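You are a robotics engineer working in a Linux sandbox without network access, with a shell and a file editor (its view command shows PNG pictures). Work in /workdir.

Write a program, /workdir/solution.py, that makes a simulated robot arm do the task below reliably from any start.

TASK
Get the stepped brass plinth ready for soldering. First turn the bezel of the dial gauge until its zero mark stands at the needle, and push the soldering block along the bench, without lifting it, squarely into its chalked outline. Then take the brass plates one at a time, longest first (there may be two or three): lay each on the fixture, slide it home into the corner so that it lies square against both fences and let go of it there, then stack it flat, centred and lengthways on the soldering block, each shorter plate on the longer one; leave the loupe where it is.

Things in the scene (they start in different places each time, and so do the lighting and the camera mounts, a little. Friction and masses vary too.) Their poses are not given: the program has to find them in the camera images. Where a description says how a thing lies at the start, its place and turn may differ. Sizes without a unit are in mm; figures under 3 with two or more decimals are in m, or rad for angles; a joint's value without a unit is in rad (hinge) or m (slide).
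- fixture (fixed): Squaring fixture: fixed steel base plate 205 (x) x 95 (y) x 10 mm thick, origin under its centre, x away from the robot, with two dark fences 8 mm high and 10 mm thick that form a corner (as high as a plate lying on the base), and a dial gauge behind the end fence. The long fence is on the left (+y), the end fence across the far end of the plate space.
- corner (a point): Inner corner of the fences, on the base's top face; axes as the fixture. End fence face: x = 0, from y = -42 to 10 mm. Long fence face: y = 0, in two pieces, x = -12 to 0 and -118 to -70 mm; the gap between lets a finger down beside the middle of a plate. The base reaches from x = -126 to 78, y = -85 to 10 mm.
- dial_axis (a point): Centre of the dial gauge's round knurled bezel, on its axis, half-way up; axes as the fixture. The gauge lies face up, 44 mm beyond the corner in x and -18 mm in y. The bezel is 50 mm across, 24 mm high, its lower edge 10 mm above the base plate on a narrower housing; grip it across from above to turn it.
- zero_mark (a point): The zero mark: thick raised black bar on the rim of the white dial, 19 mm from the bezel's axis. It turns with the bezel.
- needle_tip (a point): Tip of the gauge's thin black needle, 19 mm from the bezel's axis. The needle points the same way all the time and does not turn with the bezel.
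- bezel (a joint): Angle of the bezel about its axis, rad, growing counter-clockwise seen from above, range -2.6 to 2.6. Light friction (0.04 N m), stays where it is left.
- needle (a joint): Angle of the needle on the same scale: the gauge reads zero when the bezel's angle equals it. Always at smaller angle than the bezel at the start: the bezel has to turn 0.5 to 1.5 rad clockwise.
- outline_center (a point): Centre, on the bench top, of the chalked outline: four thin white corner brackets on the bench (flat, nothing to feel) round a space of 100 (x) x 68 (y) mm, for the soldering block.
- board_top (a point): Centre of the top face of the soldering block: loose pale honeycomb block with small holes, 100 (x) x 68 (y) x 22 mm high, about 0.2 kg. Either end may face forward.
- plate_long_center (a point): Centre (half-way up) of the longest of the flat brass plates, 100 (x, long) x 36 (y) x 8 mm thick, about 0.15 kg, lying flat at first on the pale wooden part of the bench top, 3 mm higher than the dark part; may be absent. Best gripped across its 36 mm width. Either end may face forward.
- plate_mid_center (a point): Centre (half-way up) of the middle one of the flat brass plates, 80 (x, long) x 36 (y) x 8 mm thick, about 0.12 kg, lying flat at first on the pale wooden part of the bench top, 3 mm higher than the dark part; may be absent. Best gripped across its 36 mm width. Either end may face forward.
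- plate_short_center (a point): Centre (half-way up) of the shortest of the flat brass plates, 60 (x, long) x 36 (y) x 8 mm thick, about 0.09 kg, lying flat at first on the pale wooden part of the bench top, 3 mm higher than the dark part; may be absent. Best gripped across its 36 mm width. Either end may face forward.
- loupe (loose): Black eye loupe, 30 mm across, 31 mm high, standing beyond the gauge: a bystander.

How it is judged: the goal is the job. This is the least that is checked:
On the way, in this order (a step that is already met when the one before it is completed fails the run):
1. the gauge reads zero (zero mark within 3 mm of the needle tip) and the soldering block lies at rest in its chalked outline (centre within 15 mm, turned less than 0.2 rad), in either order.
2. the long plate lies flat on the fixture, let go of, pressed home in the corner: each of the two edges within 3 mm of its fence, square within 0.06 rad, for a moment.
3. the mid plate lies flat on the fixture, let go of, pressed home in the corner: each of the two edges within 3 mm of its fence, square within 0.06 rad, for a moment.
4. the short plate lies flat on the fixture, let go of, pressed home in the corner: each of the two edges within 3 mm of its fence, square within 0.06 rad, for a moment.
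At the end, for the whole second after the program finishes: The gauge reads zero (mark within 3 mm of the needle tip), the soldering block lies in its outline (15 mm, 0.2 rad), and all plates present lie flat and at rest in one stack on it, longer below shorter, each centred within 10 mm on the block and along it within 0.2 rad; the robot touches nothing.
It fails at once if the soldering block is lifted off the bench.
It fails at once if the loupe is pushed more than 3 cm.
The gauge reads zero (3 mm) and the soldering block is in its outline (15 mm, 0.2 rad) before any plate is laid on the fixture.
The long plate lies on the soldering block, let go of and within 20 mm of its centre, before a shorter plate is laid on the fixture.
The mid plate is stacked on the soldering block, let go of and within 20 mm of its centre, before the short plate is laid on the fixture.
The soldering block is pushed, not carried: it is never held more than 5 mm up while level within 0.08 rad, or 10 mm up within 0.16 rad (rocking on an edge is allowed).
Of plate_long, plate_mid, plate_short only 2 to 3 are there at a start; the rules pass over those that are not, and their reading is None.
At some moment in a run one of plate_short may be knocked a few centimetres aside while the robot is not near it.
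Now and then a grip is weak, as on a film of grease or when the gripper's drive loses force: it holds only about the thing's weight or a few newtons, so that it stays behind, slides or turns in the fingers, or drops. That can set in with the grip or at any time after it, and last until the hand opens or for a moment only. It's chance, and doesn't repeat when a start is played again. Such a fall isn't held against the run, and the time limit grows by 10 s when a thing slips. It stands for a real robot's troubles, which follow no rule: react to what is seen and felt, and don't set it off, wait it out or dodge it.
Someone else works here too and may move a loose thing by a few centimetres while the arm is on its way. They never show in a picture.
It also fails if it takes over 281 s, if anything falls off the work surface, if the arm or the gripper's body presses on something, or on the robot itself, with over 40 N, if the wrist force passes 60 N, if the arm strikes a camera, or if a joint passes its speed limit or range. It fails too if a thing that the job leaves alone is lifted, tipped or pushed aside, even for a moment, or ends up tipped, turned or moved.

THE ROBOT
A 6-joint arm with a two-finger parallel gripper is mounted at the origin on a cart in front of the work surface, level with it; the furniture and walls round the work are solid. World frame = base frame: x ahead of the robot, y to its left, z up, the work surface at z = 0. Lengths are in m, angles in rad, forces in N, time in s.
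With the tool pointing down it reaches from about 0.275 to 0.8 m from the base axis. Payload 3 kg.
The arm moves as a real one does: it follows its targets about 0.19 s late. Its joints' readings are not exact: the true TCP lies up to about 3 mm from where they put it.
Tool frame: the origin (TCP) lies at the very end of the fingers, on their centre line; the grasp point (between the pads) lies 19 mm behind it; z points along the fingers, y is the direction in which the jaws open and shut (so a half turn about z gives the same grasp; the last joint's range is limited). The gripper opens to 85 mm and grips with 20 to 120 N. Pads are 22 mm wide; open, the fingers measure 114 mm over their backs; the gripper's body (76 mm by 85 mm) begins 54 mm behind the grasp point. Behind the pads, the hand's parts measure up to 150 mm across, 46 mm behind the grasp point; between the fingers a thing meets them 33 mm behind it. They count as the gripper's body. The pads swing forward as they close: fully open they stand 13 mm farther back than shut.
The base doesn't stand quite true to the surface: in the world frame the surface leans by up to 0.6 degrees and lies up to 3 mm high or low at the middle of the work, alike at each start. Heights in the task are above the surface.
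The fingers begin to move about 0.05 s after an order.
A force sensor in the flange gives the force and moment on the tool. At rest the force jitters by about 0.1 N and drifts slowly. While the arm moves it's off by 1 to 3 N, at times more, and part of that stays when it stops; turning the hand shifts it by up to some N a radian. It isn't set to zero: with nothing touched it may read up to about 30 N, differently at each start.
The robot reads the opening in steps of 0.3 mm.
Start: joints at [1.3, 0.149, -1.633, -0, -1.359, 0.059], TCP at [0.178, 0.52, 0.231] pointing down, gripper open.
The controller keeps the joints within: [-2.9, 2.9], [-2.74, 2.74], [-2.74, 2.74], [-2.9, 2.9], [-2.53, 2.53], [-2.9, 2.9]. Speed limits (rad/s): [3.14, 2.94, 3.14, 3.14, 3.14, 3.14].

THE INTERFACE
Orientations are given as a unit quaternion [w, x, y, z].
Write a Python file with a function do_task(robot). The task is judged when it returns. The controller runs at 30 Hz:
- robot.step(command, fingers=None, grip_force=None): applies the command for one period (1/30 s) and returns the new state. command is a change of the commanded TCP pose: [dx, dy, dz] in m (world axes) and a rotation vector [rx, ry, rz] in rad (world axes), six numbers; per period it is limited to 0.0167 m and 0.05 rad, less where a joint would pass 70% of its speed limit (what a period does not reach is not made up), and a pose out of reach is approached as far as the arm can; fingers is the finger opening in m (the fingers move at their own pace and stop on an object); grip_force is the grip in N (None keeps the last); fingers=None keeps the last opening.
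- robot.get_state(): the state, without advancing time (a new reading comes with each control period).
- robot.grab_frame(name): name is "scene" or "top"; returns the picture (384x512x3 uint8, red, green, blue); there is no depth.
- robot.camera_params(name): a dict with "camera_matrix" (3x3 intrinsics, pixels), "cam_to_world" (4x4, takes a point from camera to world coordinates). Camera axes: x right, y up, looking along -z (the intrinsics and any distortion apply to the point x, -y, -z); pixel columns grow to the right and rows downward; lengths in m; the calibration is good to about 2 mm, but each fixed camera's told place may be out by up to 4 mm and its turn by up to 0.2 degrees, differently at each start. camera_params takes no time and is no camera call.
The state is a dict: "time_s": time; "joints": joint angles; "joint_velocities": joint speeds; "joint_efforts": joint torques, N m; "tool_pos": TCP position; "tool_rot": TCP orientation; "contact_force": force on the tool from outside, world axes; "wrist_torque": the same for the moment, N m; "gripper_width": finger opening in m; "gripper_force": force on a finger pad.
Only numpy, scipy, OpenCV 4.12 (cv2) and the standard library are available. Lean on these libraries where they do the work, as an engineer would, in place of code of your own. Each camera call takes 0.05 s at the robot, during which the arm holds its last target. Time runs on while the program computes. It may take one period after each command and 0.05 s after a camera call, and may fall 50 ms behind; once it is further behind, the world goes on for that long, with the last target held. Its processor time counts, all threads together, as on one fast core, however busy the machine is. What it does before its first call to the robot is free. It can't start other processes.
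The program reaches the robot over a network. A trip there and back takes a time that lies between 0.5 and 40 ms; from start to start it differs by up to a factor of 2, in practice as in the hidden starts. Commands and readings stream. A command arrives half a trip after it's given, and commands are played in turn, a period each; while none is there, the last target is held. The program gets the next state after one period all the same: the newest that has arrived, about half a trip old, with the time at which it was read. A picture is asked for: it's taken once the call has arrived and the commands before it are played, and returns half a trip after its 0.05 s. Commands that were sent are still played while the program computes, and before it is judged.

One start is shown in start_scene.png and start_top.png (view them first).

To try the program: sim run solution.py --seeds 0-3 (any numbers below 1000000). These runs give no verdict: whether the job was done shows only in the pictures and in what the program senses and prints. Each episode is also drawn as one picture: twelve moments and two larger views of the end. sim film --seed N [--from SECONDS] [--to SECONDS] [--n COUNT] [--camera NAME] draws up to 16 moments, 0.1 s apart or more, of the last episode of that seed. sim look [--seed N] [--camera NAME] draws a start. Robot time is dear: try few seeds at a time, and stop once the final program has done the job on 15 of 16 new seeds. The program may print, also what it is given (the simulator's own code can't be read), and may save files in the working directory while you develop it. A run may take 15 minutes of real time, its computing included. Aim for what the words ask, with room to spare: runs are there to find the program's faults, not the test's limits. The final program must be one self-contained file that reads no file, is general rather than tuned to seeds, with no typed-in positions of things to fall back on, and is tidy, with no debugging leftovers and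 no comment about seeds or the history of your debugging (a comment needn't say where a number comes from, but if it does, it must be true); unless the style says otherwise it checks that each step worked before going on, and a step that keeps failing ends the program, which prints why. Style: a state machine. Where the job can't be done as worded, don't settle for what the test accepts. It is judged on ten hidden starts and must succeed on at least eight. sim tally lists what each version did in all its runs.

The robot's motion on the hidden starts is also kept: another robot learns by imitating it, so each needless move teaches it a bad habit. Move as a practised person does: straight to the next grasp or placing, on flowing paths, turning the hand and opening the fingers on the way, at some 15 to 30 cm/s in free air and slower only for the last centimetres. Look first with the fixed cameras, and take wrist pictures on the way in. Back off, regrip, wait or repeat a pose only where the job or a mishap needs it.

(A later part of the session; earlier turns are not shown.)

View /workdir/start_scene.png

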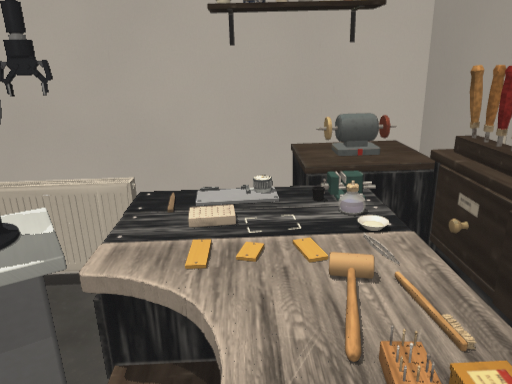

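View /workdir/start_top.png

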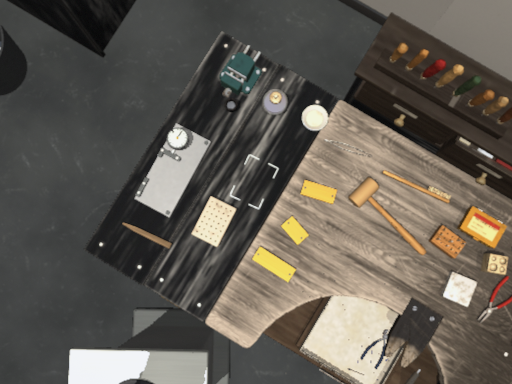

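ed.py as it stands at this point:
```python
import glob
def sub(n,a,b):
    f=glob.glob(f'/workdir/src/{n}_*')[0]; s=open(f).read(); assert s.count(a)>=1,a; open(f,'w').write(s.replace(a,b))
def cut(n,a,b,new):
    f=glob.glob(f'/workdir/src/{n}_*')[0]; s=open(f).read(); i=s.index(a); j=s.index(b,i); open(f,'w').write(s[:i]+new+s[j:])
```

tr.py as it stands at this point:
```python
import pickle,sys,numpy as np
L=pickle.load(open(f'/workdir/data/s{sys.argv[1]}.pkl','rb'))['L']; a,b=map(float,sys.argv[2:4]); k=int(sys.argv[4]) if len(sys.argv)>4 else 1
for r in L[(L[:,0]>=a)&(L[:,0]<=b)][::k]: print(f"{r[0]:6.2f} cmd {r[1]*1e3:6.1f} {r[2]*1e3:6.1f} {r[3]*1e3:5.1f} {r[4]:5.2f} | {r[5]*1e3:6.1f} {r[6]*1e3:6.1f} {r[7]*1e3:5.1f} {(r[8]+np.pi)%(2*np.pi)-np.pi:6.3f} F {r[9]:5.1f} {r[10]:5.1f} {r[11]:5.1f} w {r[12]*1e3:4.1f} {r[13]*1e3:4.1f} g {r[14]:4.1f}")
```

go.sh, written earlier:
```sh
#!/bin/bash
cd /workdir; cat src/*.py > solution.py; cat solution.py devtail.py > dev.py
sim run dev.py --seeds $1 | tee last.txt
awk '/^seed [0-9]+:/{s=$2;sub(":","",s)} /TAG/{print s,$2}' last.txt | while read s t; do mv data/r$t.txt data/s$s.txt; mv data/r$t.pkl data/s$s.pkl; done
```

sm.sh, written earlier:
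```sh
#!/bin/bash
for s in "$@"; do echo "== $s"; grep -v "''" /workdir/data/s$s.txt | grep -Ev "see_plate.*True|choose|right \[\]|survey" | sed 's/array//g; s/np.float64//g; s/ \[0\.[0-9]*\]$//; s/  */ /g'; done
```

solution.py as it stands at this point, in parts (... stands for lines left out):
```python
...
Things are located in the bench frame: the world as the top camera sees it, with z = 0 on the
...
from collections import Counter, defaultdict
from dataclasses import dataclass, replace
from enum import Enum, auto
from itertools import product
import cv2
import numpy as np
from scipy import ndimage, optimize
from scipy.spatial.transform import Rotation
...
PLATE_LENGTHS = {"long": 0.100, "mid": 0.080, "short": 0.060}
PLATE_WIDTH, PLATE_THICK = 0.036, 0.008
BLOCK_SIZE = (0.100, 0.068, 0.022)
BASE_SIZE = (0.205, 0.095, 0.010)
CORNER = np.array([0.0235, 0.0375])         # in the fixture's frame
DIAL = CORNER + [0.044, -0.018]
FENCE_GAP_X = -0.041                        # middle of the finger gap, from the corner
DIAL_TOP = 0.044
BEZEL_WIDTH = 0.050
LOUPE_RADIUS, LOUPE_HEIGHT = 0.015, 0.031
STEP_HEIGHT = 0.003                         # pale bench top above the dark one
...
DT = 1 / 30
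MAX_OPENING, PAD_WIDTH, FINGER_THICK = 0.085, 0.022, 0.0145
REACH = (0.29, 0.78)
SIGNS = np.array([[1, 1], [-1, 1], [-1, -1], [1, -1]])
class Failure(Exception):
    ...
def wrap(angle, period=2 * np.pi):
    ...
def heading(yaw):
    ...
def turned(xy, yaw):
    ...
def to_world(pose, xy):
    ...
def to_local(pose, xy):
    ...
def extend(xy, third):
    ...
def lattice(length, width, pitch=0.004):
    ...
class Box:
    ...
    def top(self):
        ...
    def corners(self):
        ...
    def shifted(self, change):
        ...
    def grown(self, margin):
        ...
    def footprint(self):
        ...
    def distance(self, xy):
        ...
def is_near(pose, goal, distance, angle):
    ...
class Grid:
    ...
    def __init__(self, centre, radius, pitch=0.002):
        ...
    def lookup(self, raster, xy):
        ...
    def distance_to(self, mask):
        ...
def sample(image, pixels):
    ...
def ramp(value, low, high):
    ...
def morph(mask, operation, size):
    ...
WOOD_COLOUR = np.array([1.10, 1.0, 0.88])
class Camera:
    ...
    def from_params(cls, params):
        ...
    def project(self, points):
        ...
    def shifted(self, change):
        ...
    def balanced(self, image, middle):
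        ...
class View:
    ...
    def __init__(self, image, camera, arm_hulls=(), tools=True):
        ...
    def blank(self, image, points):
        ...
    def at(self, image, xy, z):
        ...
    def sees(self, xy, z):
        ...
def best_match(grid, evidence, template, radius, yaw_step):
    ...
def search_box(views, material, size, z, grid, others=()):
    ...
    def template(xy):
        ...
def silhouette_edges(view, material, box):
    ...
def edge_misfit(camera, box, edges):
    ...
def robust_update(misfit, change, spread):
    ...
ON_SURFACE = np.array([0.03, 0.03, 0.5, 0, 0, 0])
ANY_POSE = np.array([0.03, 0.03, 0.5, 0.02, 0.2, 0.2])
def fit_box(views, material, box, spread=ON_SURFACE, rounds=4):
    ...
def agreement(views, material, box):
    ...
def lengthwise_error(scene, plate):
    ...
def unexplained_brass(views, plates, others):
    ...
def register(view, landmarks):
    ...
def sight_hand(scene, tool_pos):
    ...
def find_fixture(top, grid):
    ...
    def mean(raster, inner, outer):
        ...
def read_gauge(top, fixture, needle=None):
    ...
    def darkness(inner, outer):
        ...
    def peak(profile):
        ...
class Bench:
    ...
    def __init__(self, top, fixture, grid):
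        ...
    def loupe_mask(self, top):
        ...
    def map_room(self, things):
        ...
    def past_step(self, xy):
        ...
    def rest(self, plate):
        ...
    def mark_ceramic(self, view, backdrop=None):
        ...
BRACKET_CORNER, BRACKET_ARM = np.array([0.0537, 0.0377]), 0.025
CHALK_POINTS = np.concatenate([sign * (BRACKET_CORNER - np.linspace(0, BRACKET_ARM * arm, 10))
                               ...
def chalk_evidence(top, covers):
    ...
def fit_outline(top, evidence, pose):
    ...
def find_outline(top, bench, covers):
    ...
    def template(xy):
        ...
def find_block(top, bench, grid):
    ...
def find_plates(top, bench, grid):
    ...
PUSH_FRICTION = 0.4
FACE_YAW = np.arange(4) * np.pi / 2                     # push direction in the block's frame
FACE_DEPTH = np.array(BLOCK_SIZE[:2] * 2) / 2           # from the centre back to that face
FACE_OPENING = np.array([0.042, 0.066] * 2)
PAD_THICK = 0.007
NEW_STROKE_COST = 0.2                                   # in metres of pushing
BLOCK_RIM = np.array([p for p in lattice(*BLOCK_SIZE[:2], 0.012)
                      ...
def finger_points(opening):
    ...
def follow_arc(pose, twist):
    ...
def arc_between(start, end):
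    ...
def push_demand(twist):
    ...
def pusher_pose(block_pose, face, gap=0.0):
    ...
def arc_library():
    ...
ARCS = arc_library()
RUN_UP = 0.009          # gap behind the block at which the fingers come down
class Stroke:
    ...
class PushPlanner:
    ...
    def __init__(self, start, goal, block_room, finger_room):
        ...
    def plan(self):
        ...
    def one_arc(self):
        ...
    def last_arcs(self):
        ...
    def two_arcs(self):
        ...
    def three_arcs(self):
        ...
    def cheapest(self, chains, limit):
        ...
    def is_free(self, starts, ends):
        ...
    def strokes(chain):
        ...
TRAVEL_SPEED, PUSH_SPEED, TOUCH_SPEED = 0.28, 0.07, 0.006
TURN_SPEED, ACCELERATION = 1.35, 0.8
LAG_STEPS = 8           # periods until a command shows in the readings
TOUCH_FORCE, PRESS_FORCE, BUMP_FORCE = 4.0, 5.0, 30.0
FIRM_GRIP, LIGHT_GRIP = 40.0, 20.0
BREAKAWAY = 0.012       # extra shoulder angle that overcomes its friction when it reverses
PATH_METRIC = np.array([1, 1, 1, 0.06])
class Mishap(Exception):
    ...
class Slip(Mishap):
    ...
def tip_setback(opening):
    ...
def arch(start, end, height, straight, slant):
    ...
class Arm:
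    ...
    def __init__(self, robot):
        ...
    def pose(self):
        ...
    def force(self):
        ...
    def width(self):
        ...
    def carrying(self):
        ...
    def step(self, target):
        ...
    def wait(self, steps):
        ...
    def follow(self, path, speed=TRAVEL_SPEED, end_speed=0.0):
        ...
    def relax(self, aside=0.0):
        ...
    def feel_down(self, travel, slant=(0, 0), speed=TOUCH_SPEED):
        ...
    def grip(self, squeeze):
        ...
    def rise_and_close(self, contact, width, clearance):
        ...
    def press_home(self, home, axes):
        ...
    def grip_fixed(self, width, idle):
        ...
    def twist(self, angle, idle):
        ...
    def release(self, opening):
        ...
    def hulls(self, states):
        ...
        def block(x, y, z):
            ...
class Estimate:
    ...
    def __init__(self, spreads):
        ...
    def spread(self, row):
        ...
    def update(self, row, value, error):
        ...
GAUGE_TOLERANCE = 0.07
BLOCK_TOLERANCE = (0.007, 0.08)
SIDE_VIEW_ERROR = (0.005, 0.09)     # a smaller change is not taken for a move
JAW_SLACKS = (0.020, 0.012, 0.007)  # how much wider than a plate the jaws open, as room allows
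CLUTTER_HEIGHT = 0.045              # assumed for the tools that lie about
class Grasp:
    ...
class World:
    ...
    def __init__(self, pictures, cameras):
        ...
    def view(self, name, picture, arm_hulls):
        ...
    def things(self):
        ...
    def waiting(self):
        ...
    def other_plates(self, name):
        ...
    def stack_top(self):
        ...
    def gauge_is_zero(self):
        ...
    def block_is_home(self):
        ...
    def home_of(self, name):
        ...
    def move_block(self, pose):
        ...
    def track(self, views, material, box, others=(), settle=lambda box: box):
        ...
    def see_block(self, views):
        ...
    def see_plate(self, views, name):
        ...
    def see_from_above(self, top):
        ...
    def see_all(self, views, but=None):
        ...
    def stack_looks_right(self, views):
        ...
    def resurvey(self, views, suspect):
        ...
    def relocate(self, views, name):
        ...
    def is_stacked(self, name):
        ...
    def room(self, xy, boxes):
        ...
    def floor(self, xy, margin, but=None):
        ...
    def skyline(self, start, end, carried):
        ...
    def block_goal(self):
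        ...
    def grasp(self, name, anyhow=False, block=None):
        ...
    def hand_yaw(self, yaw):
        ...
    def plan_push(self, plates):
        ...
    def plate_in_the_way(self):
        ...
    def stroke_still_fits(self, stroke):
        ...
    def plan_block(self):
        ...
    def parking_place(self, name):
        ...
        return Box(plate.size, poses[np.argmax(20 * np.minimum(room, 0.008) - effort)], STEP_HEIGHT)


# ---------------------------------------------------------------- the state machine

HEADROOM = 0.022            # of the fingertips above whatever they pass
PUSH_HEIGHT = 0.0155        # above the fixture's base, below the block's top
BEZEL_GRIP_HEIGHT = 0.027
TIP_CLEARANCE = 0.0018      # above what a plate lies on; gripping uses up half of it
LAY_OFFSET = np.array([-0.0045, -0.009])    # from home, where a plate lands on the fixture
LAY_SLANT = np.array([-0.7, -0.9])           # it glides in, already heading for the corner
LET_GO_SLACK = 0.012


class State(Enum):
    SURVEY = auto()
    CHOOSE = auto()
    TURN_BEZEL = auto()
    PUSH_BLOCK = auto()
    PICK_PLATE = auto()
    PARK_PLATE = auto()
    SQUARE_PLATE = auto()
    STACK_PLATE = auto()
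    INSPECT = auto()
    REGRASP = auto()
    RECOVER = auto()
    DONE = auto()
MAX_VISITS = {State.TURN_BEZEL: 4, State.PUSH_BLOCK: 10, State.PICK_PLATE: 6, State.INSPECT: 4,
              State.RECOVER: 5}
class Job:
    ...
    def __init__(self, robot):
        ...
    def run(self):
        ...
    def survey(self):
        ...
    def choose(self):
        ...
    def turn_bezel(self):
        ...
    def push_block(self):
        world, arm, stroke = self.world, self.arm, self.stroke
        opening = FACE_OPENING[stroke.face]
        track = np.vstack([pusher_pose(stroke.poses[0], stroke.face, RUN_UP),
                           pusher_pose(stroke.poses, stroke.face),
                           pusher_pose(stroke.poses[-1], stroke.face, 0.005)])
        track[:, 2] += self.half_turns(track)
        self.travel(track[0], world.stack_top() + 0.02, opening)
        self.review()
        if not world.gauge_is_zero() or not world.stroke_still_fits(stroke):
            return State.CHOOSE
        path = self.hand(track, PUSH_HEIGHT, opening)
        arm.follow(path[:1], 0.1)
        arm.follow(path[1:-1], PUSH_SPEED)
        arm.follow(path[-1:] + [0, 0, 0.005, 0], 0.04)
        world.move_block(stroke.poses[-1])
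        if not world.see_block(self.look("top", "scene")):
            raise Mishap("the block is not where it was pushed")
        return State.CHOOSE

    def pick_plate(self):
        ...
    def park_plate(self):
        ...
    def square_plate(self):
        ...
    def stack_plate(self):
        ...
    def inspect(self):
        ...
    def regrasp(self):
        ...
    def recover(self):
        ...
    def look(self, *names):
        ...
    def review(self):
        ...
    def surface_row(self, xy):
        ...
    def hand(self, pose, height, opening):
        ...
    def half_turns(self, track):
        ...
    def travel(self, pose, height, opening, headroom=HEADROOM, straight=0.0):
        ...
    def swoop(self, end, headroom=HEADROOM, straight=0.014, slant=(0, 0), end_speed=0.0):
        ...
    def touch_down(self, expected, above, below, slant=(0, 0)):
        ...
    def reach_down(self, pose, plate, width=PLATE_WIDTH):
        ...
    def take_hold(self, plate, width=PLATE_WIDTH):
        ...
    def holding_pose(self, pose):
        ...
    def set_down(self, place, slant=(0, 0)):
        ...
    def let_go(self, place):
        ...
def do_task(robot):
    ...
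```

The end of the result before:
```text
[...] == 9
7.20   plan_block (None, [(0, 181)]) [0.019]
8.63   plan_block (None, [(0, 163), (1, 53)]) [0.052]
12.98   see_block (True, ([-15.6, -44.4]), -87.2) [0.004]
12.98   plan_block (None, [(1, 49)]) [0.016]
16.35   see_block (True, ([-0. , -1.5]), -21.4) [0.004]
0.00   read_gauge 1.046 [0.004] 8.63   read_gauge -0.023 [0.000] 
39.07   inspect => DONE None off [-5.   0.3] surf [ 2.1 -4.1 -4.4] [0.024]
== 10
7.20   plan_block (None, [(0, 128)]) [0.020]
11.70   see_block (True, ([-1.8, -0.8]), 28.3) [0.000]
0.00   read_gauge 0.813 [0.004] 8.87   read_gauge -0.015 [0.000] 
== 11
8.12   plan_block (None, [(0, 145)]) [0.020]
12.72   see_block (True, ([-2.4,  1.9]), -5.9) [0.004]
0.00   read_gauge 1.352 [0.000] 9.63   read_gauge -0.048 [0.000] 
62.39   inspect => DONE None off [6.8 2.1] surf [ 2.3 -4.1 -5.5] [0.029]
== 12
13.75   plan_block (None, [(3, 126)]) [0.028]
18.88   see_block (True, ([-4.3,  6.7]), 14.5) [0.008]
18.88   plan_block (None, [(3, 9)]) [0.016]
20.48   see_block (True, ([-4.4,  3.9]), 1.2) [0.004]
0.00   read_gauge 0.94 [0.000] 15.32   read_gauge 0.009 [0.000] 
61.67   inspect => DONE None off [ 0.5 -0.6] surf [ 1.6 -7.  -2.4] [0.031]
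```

```bash
cd /workdir && python3 - <<'E'
from ed import *
sub(6,"pusher_pose(stroke.poses, stroke.face),","pusher_pose(stroke.poses, stroke.face, -PUSH_GIVE),")
sub(6,"BEZEL_GRIP_HEIGHT = 0.027","PUSH_GIVE = 0.0015          # the arm stays this far behind its target while it pushes\nBEZEL_GRIP_HEIGHT = 0.027")
E
./go.sh 18,21,24,25; ./sm.sh 18 21 24 25 | grep -Ev "looks_right 0|see_block"
```

```text
seed 18: ran (57.23 s, 0.77 s of it while the program computed)
  peaks (forces smoothed over 0.04 s; joint_speed as a share of its limit): {'wrist_N': 27.55, 'joint_speed': 0.53}; upsets: ['solder_board was moved 35 mm at 3.9 s', 'plate_short knocked at 22.4 s']
  printed:
    DONE
    TAG 6835
seed 21: ran (62.32 s, 0.97 s of it while the program computed)
  peaks (forces smoothed over 0.04 s; joint_speed as a share of its limit): {'wrist_N': 35.35, 'joint_speed': 0.56}; upsets: ['plate_short knocked at 36.3 s']
  printed:
    DONE
    TAG 31890
seed 24: ran (48.12 s, 1.07 s of it while the program computed)
  peaks (forces smoothed over 0.04 s; joint_speed as a share of its limit): {'wrist_N': 28.36, 'joint_speed': 0.44}; upsets: ['solder_board was moved 35 mm at 3.5 s']
  printed:
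    DONE
    TAG 67680
seed 25: ran (38.04 s, 0.71 s of it while the program computed)
  peaks (forces smoothed over 0.04 s; joint_speed as a share of its limit): {'wrist_N': 28.02, 'joint_speed': 0.35}
  printed:
    DONE
    TAG 62596
seed 18 drawn, picture: /workdir/pics/film_47_18.png
seed 21 drawn, picture: /workdir/pics/film_47_21.png
seed 24 drawn, picture: /workdir/pics/film_47_24.png
seed 25 drawn, picture: /workdir/pics/film_47_25.png
4 run
== 18
0.00 read_gauge 0.768
4.32 sight_hand 1.5
7.58 plan_block ('long', None)
11.20 take_hold (([34.7, -0.6, 0.7]), 39.9)
13.23 set_down 0.6
13.47 plan_block (None, [(3, 40), (0, 31)])
16.81 plan_block (None, [(0, 32)])
21.32 read_gauge -0.049
23.26 take_hold (([34.7, 5.3, 0.8]), 39.9)
26.73 set_down -0.0
28.59 press_home (([0.5, 0.1]), [np.True_, np.True_])
28.91 lengthwise_error -0.9
29.38 take_hold (([34.7, 3.9, 1. ]), 40.2)
31.85 set_down -0.1
32.09 lengthwise_error 0.4
35.40 take_hold (([34.7, -0.2, 0.7]), 39.9)
38.40 set_down -0.1
40.53 press_home (([-1.6, -0. ]), [np.True_, np.True_])
40.85 lengthwise_error -0.1
41.32 take_hold (([34.7, 0.1, 0.9]), 39.8)
43.76 set_down -0.2
44.00 lengthwise_error 0.5
47.24 take_hold (([34.7, -2.5, 0.7]), 39.8)
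49.94 set_down 0.1
51.77 press_home (([ 1.1, -0.2]), [np.True_, np.True_])
52.09 lengthwise_error -0.4
52.56 take_hold (([34.7, -4.3, 1. ]), 39.9)
54.97 set_down -0.3
55.21 lengthwise_error 0.3
55.92 stack_looks_right 1
== 21
0.00 read_gauge 1.093
4.42 sight_hand -0.5
8.08 plan_block ('long', None)
9.85 read_gauge -0.002
11.85 take_hold (([34.7, -0.5, 3.7]), 39.8)
14.55 set_down -1.1
14.80 plan_block (None, [(0, 53), (2, 185)])
18.82 plan_block (None, [(2, 182)])
27.25 take_hold (([34.7, 5.2, 0.8]), 39.9)
30.92 set_down -0.9
32.48 press_home (([ 0.7, -0. ]), [np.True_, np.True_])
32.82 lengthwise_error 0.0
33.28 take_hold (([34.7, 3.5, 0.8]), 40.2)
35.83 set_down -0.1
36.08 lengthwise_error -2.2
39.41 take_hold (([34.7, -0.4, 0.8]), 39.9)
42.61 set_down -0.1
44.48 press_home (([ 0.6, -0.1]), [np.True_, np.True_])
44.81 lengthwise_error -0.0
45.27 take_hold (([34.7, -2.3, 0.9]), 39.6)
47.75 set_down -0.1
48.00 lengthwise_error -1.3
51.55 take_hold (([34.7, -1.5, 0.6]), 39.8)
54.88 set_down 0.1
56.75 press_home (([ 0.2, -0.2]), [np.True_, np.True_])
57.08 lengthwise_error 0.9
57.55 take_hold (([34.7, -2.7, 1. ]), 39.9)
60.03 set_down -0.2
60.28 lengthwise_error -1.2
== 24
0.00 read_gauge 0.979
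4.17 sight_hand 7.0
7.71 plan_block (None, [(3, 89), (1, 32)])
9.09 plan_block (None, [(1, 79), (3, 120), (0, 53)])
12.42 plan_block (None, [(3, 173)])
13.56 read_gauge 0.007
18.24 plan_block (None, [(0, 9)])
24.53 take_hold (([34.7, 5.2, 0.7]), 39.9)
28.63 set_down -0.3
30.30 press_home (([0.3, 0. ]), [np.True_, np.True_])
30.62 lengthwise_error 1.2
31.08 take_hold (([34.7, 4.1, 0.8]), 40.2)
33.77 set_down -0.3
34.02 lengthwise_error 2.1
37.52 take_hold (([34.7, -0.3, 0.5]), 39.8)
40.39 set_down 0.2
42.46 press_home (([ 0.6, -0.1]), [np.True_, np.True_])
42.77 lengthwise_error 1.4
43.24 take_hold (([34.7, -2.1, 0.9]), 40.0)
45.83 set_down -0.1
46.07 lengthwise_error 2.3
== 25
0.00 read_gauge 1.084
4.36 sight_hand 2.0
7.99 plan_block (None, [(0, 120)])
9.52 read_gauge -0.02
15.25 take_hold (([34.7, 5.1, 0.7]), 39.9)
18.32 set_down -0.8
20.42 press_home (([-0.4, -1. ]), [np.True_, np.True_])
20.74 lengthwise_error -0.2
21.21 take_hold (([34.7, 4.2, 0.9]), 40.1)
23.52 set_down -0.1
23.77 lengthwise_error 1.6
27.43 take_hold (([34.7, -0.9, 0.7]), 39.9)
30.63 set_down 0.0
32.70 press_home (([-0.6, -0.5]), [np.True_, np.True_])
33.02 lengthwise_error 0.1
33.49 take_hold (([34.7, -1.2, 0.8]), 40.0)
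35.73 set_down -0.1
35.98 lengthwise_error 1.2
```

View /workdir/pics/film_47_21.png

View /workdir/pics/film_47_24.png

```bash
cd /workdir; for s in 18 21 24 25; do echo == $s; grep -B1 -E "push_block =>|choose => PUSH" data/s$s.txt | grep -E "see_block|plan_block" | sed 's/array//g'; grep "inspect =>" data/s$s.txt; done; python3 - <<'E'
import pickle,numpy as np
for s in (18,21,24,25):
    L=pickle.load(open(f'/workdir/data/s{s}.pkl','rb'))['L']; f=L[:,9:12]-np.median(L[:,9:12],0); n=np.linalg.norm(f,axis=1)
    from scipy.signal import find_peaks
    p,_=find_peaks(n,height=18,distance=15); print(s,[(round(L[i,0],1),np.round(f[i]).astype(int).tolist()) for i in p])
E
```

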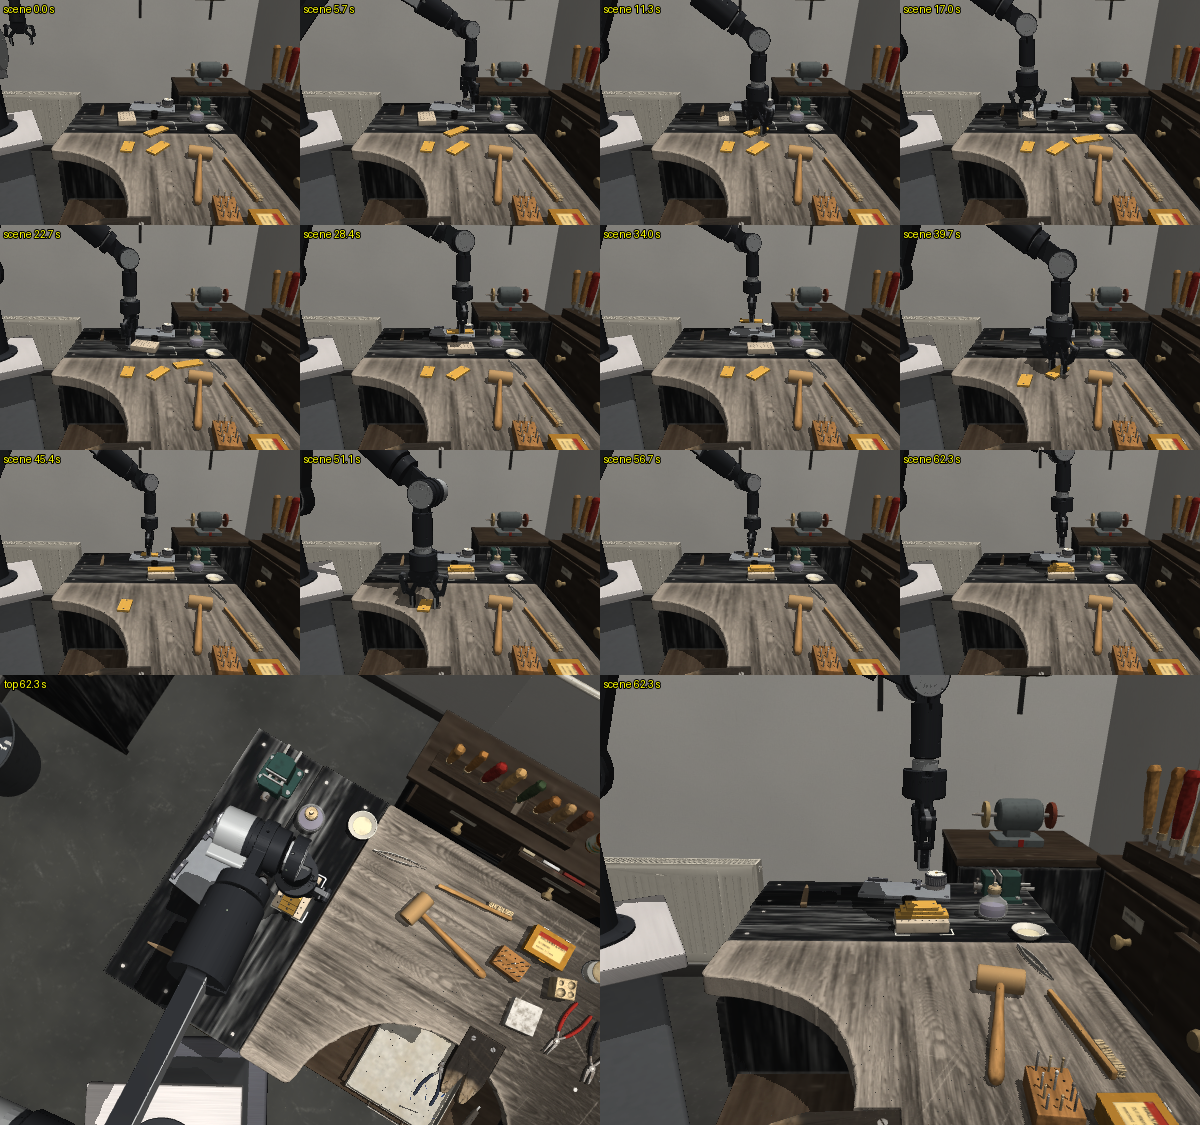

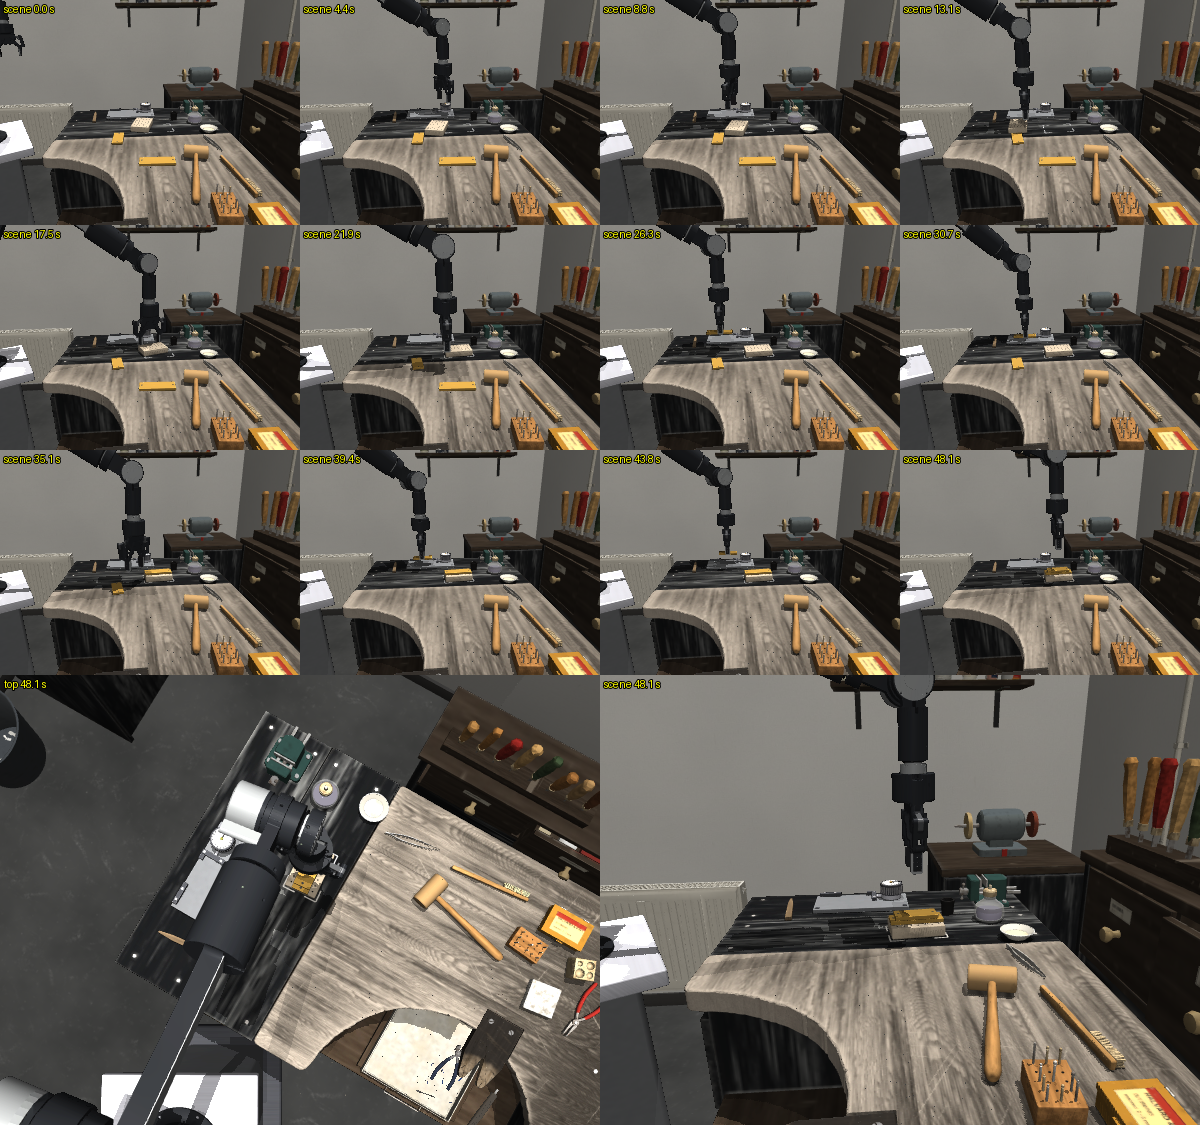

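```text
== 18
13.47   plan_block (None, [(3, 40), (0, 31)]) [0.018]
16.81   see_block (True, ([-30.4,   0.8]), 8.9) [0.008]
16.81   plan_block (None, [(0, 32)]) [0.016]
19.94   see_block (True, ([-0.8,  0.1]), 19.4) [0.003]
55.92   inspect => DONE None off [ 0.4 -2.1] surf [ 2.2 -3.  -5.2] [0.023]
== 21
14.80   plan_block (None, [(0, 53), (2, 185)]) [0.180]
18.82   see_block (True, ([-138. ,  103.7]), -1034.6) [0.004]
18.82   plan_block (None, [(2, 182)]) [0.024]
24.00   see_block (True, ([-2.8,  3.5]), 6.7) [0.004]
61.00   inspect => DONE None off [-2.5 -2.9] surf [ 2.2 -4.3 -4.9] [0.028]
== 24
7.71   plan_block (None, [(3, 89), (1, 32)]) [0.091]
9.09   plan_block (None, [(1, 79), (3, 120), (0, 53)]) [0.060]
12.42   see_block (True, ([-147.7,   27.1]), 1488.6) [0.008]
12.42   plan_block (None, [(3, 173)]) [0.096]
18.24   see_block (True, ([-6.8,  1.7]), 1.6) [0.007]
18.24   plan_block (None, [(0, 9)]) [0.016]
21.07   see_block (True, ([0.2, 1.6]), -1.8) [0.006]
46.81   inspect => DONE None off [ 5.1 -4.5] surf [ 2.2 -4.5 -4.8] [0.028]
== 25
7.99   plan_block (None, [(0, 120)]) [0.016]
12.31   see_block (True, ([-0.7,  0.1]), 17.2) [0.008]
36.73   inspect => DONE None off [4.3 2.5] surf [ 2.1 -4.8 -5.1] [0.030]
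18 [(np.float64(6.4), [0, 19, 17]), (np.float64(7.2), [1, 18, 16]), (np.float64(28.6), [-18, -8, 12]), (np.float64(40.5), [-19, -10, 13]), (np.float64(50.9), [-17, -2, 15]), (np.float64(51.7), [-22, -9, 15])]
21 [(np.float64(6.2), [0, 17, 15]), (np.float64(6.7), [-1, 12, 16]), (np.float64(7.2), [-12, -3, 18]), (np.float64(7.8), [-14, -7, 33]), (np.float64(32.5), [-15, -7, 11]), (np.float64(44.4), [-20, -11, 13]), (np.float64(45.2), [-11, -7, 17]), (np.float64(56.8), [-19, -9, 12])]
24 [(np.float64(5.8), [-7, 23, 13]), (np.float64(6.4), [-7, 17, 13]), (np.float64(7.0), [-11, 7, 14]), (np.float64(7.6), [-14, 2, 15]), (np.float64(29.7), [-14, -4, 11]), (np.float64(41.7), [-20, -5, 17]), (np.float64(42.5), [-20, -13, 16])]
25 [(np.float64(5.4), [-2, 21, 16]), (np.float64(19.5), [-16, -4, 12]), (np.float64(20.4), [-22, -11, 13]), (np.float64(32.7), [-19, -11, 15])]
```

```bash
cd /workdir; python3 tr.py 21 4.9 8.5 2; echo; python3 tr.py 24 4.9 8.0 3
```

```text
  4.92 cmd  694.8 -110.3  24.0 -0.10 |  698.4 -110.2  35.4 -0.102 F  -4.1   2.5   0.5 w 66.0 70.0 g  0.0
  4.98 cmd  694.8 -110.3  24.0 -0.10 |  698.1 -110.2  31.2 -0.102 F  -3.7   1.7   0.1 w 66.0 66.3 g  0.0
  5.05 cmd  694.8 -110.3  24.0 -0.10 |  696.9 -110.1  28.0 -0.102 F  -3.9   1.7  -0.3 w 64.0 66.0 g  0.0
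  5.12 cmd  694.8 -110.3  24.0 -0.10 |  696.1 -109.9  26.3 -0.102 F  -3.6   1.4  -0.5 w 62.0 64.5 g  0.0
  5.18 cmd  694.8 -110.3  24.0 -0.10 |  695.7 -109.9  25.6 -0.102 F  -3.6   1.3  -0.4 w 60.0 62.3 g  0.0
  5.25 cmd  694.8 -110.3  24.0 -0.10 |  695.6 -109.9  25.4 -0.102 F  -3.4   1.4   0.2 w 58.0 60.5 g  0.0
  5.32 cmd  694.8 -110.3  24.0 -0.10 |  695.5 -109.9  25.3 -0.102 F  -3.7   1.3   0.0 w 56.0 58.3 g  0.0
  5.38 cmd  694.8 -110.3  24.0 -0.10 |  695.4 -110.2  25.3 -0.102 F  -5.3  -6.6   6.7 w 54.0 56.5 g  4.1
  5.45 cmd  694.1 -116.3  24.0 -0.10 |  695.3 -111.1  25.3 -0.103 F  -4.1  -7.8   7.1 w 58.5 54.3 g  4.8
  5.52 cmd  694.3 -114.8  24.0 -0.10 |  695.1 -111.7  25.2 -0.104 F  -3.6   1.7   0.4 w 58.5 58.0 g  0.0
  5.58 cmd  694.4 -114.0  24.0 -0.10 |  694.9 -113.2  25.2 -0.105 F  -3.4   2.0   0.7 w 58.5 58.3 g  0.0
  5.65 cmd  694.4 -113.7  24.0 -0.10 |  694.7 -114.1  25.1 -0.105 F  -4.0   1.9  -0.3 w 58.5 58.6 g  0.0
  5.72 cmd  694.4 -113.7  24.0 -0.10 |  694.7 -114.3  25.1 -0.104 F  -4.0   2.0  -0.8 w 56.5 58.6 g  0.0
  5.78 cmd  694.4 -113.7  24.0 -0.10 |  694.7 -114.3  25.1 -0.104 F  -3.6   1.9  -0.6 w 54.5 56.8 g  0.0
  5.85 cmd  694.4 -113.7  24.0 -0.10 |  694.5 -114.2  24.6 -0.104 F  -3.7   1.3  -0.9 w 52.5 55.0 g  0.0
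  5.92 cmd  694.4 -113.7  24.0 -0.10 |  694.3 -114.2  24.3 -0.104 F  -4.1   1.7  -0.7 w 50.5 52.8 g  0.0
  5.98 cmd  694.4 -113.7  24.0 -0.10 |  694.3 -114.1  24.2 -0.104 F  -4.1   6.9   3.0 w 48.5 51.0 g  2.9
  6.05 cmd  694.4 -113.7  24.0 -0.10 |  694.5 -113.8  24.4 -0.103 F  -5.2  17.5  13.3 w 43.5 49.4 g 18.3
  6.12 cmd  694.4 -113.7  24.0 -0.10 |  694.5 -113.8  24.4 -0.103 F  -4.8  18.2  14.4 w 38.5 49.4 g 18.6
  6.18 cmd  694.4 -113.6  24.0 -0.10 |  694.5 -113.8  24.4 -0.103 F  -4.7  18.2  15.0 w  0.0 49.4 g 18.6
  6.25 cmd  694.4 -113.5  24.0 -0.11 |  694.5 -113.8  24.4 -0.103 F  -4.8  17.9  14.6 w  0.0 49.4 g 18.6
  6.32 cmd  694.4 -113.3  24.0 -0.14 |  694.5 -113.8  24.4 -0.103 F  -5.0  17.4  15.0 w  0.0 49.4 g 18.6
  6.38 cmd  694.4 -113.2  24.0 -0.17 |  694.5 -113.8  24.4 -0.107 F  -4.7  17.7  14.7 w  0.0 49.4 g 18.6
  6.45 cmd  694.4 -113.1  24.0 -0.21 |  694.5 -113.8  24.4 -0.120 F  -5.2  17.2  14.6 w  0.0 49.4 g 18.6
  6.52 cmd  694.4 -113.0  24.0 -0.26 |  694.5 -113.8  24.4 -0.142 F  -4.6  16.3  14.9 w  0.0 49.4 g 18.5
  6.58 cmd  694.4 -112.9  24.0 -0.32 |  694.5 -113.9  24.4 -0.173 F  -4.3  16.8  13.8 w  0.0 49.4 g 18.5
  6.65 cmd  694.4 -112.7  24.0 -0.39 |  694.4 -113.9  24.4 -0.213 F  -5.2  13.8  14.4 w  0.0 49.4 g 18.5
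  6.72 cmd  694.4 -112.7  24.0 -0.46 |  694.4 -113.9  24.3 -0.261 F  -5.9  12.2  14.9 w  0.0 49.4 g 18.4
  6.78 cmd  694.4 -112.6  24.0 -0.53 |  694.4 -114.0  24.4 -0.318 F  -6.9  10.1  14.7 w  0.0 49.4 g 18.4
  6.85 cmd  694.4 -112.5  24.0 -0.61 |  694.4 -114.1  24.4 -0.381 F  -6.8   8.9  14.8 w  0.0 49.4 g 18.4
  6.92 cmd  694.4 -112.5  24.0 -0.69 |  694.4 -114.1  24.3 -0.449 F  -8.3   7.2  14.2 w  0.0 49.4 g 18.5
  6.98 cmd  694.4 -112.5  24.0 -0.76 |  694.3 -114.2  24.3 -0.521 F  -9.0   5.4  13.8 w  0.0 49.4 g 18.5
  7.05 cmd  694.4 -112.5  24.0 -0.84 |  694.3 -114.2  24.3 -0.596 F -10.2   1.5  14.5 w  0.0 49.4 g 18.6
  7.12 cmd  694.3 -112.5  24.0 -0.91 |  694.3 -114.3  24.3 -0.672 F -12.5   0.6  15.5 w  0.0 49.4 g 18.7
  7.18 cmd  694.2 -112.5  24.0 -0.98 |  694.2 -114.4  24.3 -0.747 F -14.5  -1.2  16.2 w  0.0 49.4 g 18.9
  7.25 cmd  694.2 -112.5  24.0 -1.03 |  694.2 -114.4  24.3 -0.821 F -17.1  -2.9  16.6 w  0.0 49.4 g 19.0
  7.32 cmd  694.0 -112.5  24.0 -1.09 |  694.1 -114.5  24.3 -0.890 F -18.3  -5.3  17.0 w  0.0 49.4 g 19.2
  7.38 cmd  693.9 -112.6  24.0 -1.13 |  694.0 -114.5  24.3 -0.955 F -17.7  -7.4  23.0 w  0.0 49.4 g 19.6
  7.45 cmd  693.8 -112.6  24.0 -1.16 |  694.0 -114.5  24.3 -1.014 F -20.1  -8.1  23.0 w  0.0 49.4 g 19.8
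  7.52 cmd  693.7 -112.7  24.0 -1.18 |  693.9 -114.6  24.2 -1.065 F -22.0  -8.4  25.1 w  0.0 49.4 g 19.9
  7.58 cmd  693.5 -112.8  24.0 -1.19 |  693.8 -114.6  24.2 -1.107 F -20.4  -8.7  27.3 w  0.0 49.4 g 20.1
  7.65 cmd  693.4 -112.8  24.0 -1.20 |  693.8 -114.7  24.1 -1.140 F -19.7  -5.8  29.3 w  0.0 49.4 g 20.2
  7.72 cmd  693.4 -112.8  24.0 -1.20 |  693.7 -114.7  24.1 -1.163 F -19.7  -5.8  30.9 w  0.0 49.4 g 20.3
  7.78 cmd  693.4 -112.8  24.0 -1.20 |  693.7 -114.7  24.1 -1.177 F -18.0  -6.3  32.0 w  0.0 49.4 g 20.3
  7.85 cmd  693.4 -112.8  24.0 -1.20 |  693.7 -114.7  24.1 -1.185 F -18.2  -6.2  31.7 w  0.0 49.4 g 20.3
  7.92 cmd  693.4 -112.8  24.0 -1.20 |  693.7 -114.7  24.1 -1.189 F -18.4  -6.2  31.4 w 64.0 49.4 g 20.3
  7.98 cmd  693.4 -112.8  24.0 -1.20 |  693.7 -114.5  23.7 -1.192 F  -3.3   1.1  -0.1 w 64.0 50.7 g  0.2
  8.05 cmd  693.4 -112.8  24.0 -1.20 |  692.8 -114.3  22.6 -1.193 F  -6.4  -0.2  -1.7 w 64.0 59.9 g  0.0
  8.12 cmd  693.4 -112.8  24.9 -1.20 |  692.3 -114.2  22.2 -1.194 F  -6.1   0.4  -0.5 w 64.0 63.9 g  0.0
  8.18 cmd  693.4 -112.8  28.0 -1.20 |  692.3 -114.2  22.2 -1.195 F  -5.3   0.6   0.0 w 64.0 63.9 g  0.0
  8.25 cmd  693.4 -112.8  35.1 -1.20 |  692.3 -114.2  22.2 -1.195 F  -5.7   0.6  -0.4 w 64.0 63.9 g  0.0
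  8.32 cmd  692.7 -113.5  45.6 -1.19 |  692.3 -114.2  22.2 -1.196 F  -5.5   0.9  -1.1 w 64.0 63.9 g  0.0
  8.38 cmd  689.2 -117.2  57.4 -1.16 |  692.4 -114.2  24.4 -1.196 F  -4.7   0.4  -1.8 w 64.0 63.9 g  0.0
  8.45 cmd  682.3 -124.3  66.3 -1.11 |  690.8 -114.0  30.7 -1.195 F  -5.9   0.3  -1.7 w 64.0 63.9 g  0.0

  4.91 cmd  629.8  -83.7  24.0 -0.03 |  629.3  -83.4  24.8 -0.034 F   1.1   1.0   2.6 w 62.0 64.2 g  0.0
  5.01 cmd  629.8  -83.7  24.0 -0.03 |  629.8  -83.5  24.8 -0.034 F   1.6   1.3   3.7 w 59.0 61.1 g  0.0
  5.11 cmd  629.8  -83.7  24.0 -0.03 |  630.0  -83.5  24.9 -0.034 F   1.1   1.5   3.2 w 56.0 58.3 g  0.0
  5.21 cmd  629.8  -83.7  24.0 -0.03 |  630.0  -83.5  24.9 -0.034 F   0.7   1.4   3.6 w 53.0 55.3 g  0.0
  5.31 cmd  629.8  -83.7  24.0 -0.03 |  630.0  -83.5  24.9 -0.034 F   1.2   1.5   3.0 w 50.0 52.2 g  0.0
  5.41 cmd  629.7  -87.0  24.0 -0.03 |  630.2  -84.4  25.2 -0.035 F  -3.2  -4.9  10.4 w 53.3 49.4 g 14.3
  5.51 cmd  629.8  -85.2  24.0 -0.03 |  630.0  -85.0  24.8 -0.034 F   1.0   1.6   2.6 w 53.3 53.1 g  0.0
  5.61 cmd  629.8  -84.6  24.0 -0.03 |  629.8  -85.4  24.5 -0.034 F   1.0   1.2   2.1 w 53.3 53.4 g  0.0
  5.71 cmd  629.8  -84.6  24.0 -0.03 |  629.8  -85.4  24.5 -0.034 F   1.1   1.0   2.6 w 50.3 52.5 g  0.0
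  5.81 cmd  629.8  -84.6  24.0 -0.03 |  630.0  -84.9  24.7 -0.033 F   0.3  22.1  15.6 w 45.8 49.7 g 10.1
  5.91 cmd  629.8  -84.6  24.0 -0.03 |  630.2  -84.8  24.8 -0.034 F  -5.5  19.7  14.9 w 38.3 49.4 g 18.6
  6.01 cmd  629.7  -84.5  24.0 -0.04 |  630.1  -84.8  24.8 -0.034 F  -5.4  19.7  15.1 w  0.0 49.4 g 18.6
  6.11 cmd  629.7  -84.2  24.0 -0.07 |  630.1  -84.8  24.8 -0.034 F  -5.0  19.5  15.1 w  0.0 49.4 g 18.6
  6.21 cmd  629.6  -84.0  24.0 -0.13 |  630.1  -84.8  24.8 -0.048 F  -5.4  18.4  14.7 w  0.0 49.4 g 18.6
  6.31 cmd  629.6  -83.8  24.0 -0.20 |  630.2  -84.8  24.8 -0.081 F  -4.8  18.5  14.7 w  0.0 49.4 g 18.5
  6.41 cmd  629.5  -83.6  24.0 -0.30 |  630.1  -84.8  24.8 -0.136 F  -4.7  17.4  15.1 w  0.0 49.4 g 18.6
  6.51 cmd  629.5  -83.4  24.0 -0.41 |  630.1  -84.9  24.8 -0.212 F  -5.2  16.1  15.2 w  0.0 49.4 g 18.6
  6.61 cmd  629.5  -83.2  24.0 -0.52 |  630.1  -84.9  24.8 -0.304 F  -3.6  13.9  14.3 w  0.0 49.4 g 18.6
  6.71 cmd  629.4  -83.0  24.0 -0.64 |  630.1  -84.9  24.8 -0.409 F  -5.6  12.5  15.4 w  0.0 49.4 g 18.6
  6.81 cmd  629.4  -82.9  24.0 -0.74 |  630.1  -85.0  24.8 -0.519 F  -6.6  10.2  13.9 w  0.0 49.4 g 18.6
  6.91 cmd  629.3  -82.8  24.0 -0.84 |  630.1  -85.0  24.8 -0.630 F  -5.7   8.7  15.3 w  0.0 49.4 g 18.6
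  7.01 cmd  629.2  -82.8  24.0 -0.92 |  630.0  -85.1  24.8 -0.735 F  -8.8   7.6  16.2 w  0.0 49.4 g 18.8
  7.11 cmd  629.2  -82.7  24.0 -0.97 |  630.0  -85.1  24.8 -0.828 F  -8.7   6.0  17.5 w  0.0 49.4 g 18.9
  7.21 cmd  629.0  -82.7  24.0 -1.01 |  630.0  -85.1  24.8 -0.904 F  -9.9   4.5  16.9 w  0.0 49.4 g 19.0
  7.31 cmd  629.0  -82.7  24.0 -1.01 |  629.9  -85.2  24.8 -0.959 F -11.1   3.7  16.8 w  0.0 49.4 g 19.1
  7.41 cmd  629.0  -82.7  24.0 -1.01 |  629.9  -85.2  24.7 -0.991 F -11.6   3.4  16.9 w  0.0 49.4 g 19.1
  7.51 cmd  629.0  -82.7  24.0 -1.01 |  629.9  -85.2  24.7 -1.005 F -11.5   3.1  17.3 w  0.0 49.4 g 19.2
  7.61 cmd  629.0  -82.7  24.0 -1.01 |  629.9  -85.2  24.8 -1.010 F -11.4   3.0  17.7 w 64.0 49.4 g 19.2
  7.71 cmd  629.0  -82.7  24.0 -1.01 |  630.5  -85.3  24.7 -1.013 F   3.6  -0.8   2.7 w 64.0 61.1 g  0.0
  7.88 cmd  629.0  -82.7  27.9 -1.01 |  630.5  -85.3  24.7 -1.015 F   3.5  -0.1   2.5 w 64.0 63.9 g  0.0
  7.97 cmd  628.8  -82.8  39.6 -1.01 |  630.5  -85.2  24.7 -1.016 F   3.4   0.2   2.4 w 64.0 63.9 g  0.0
```

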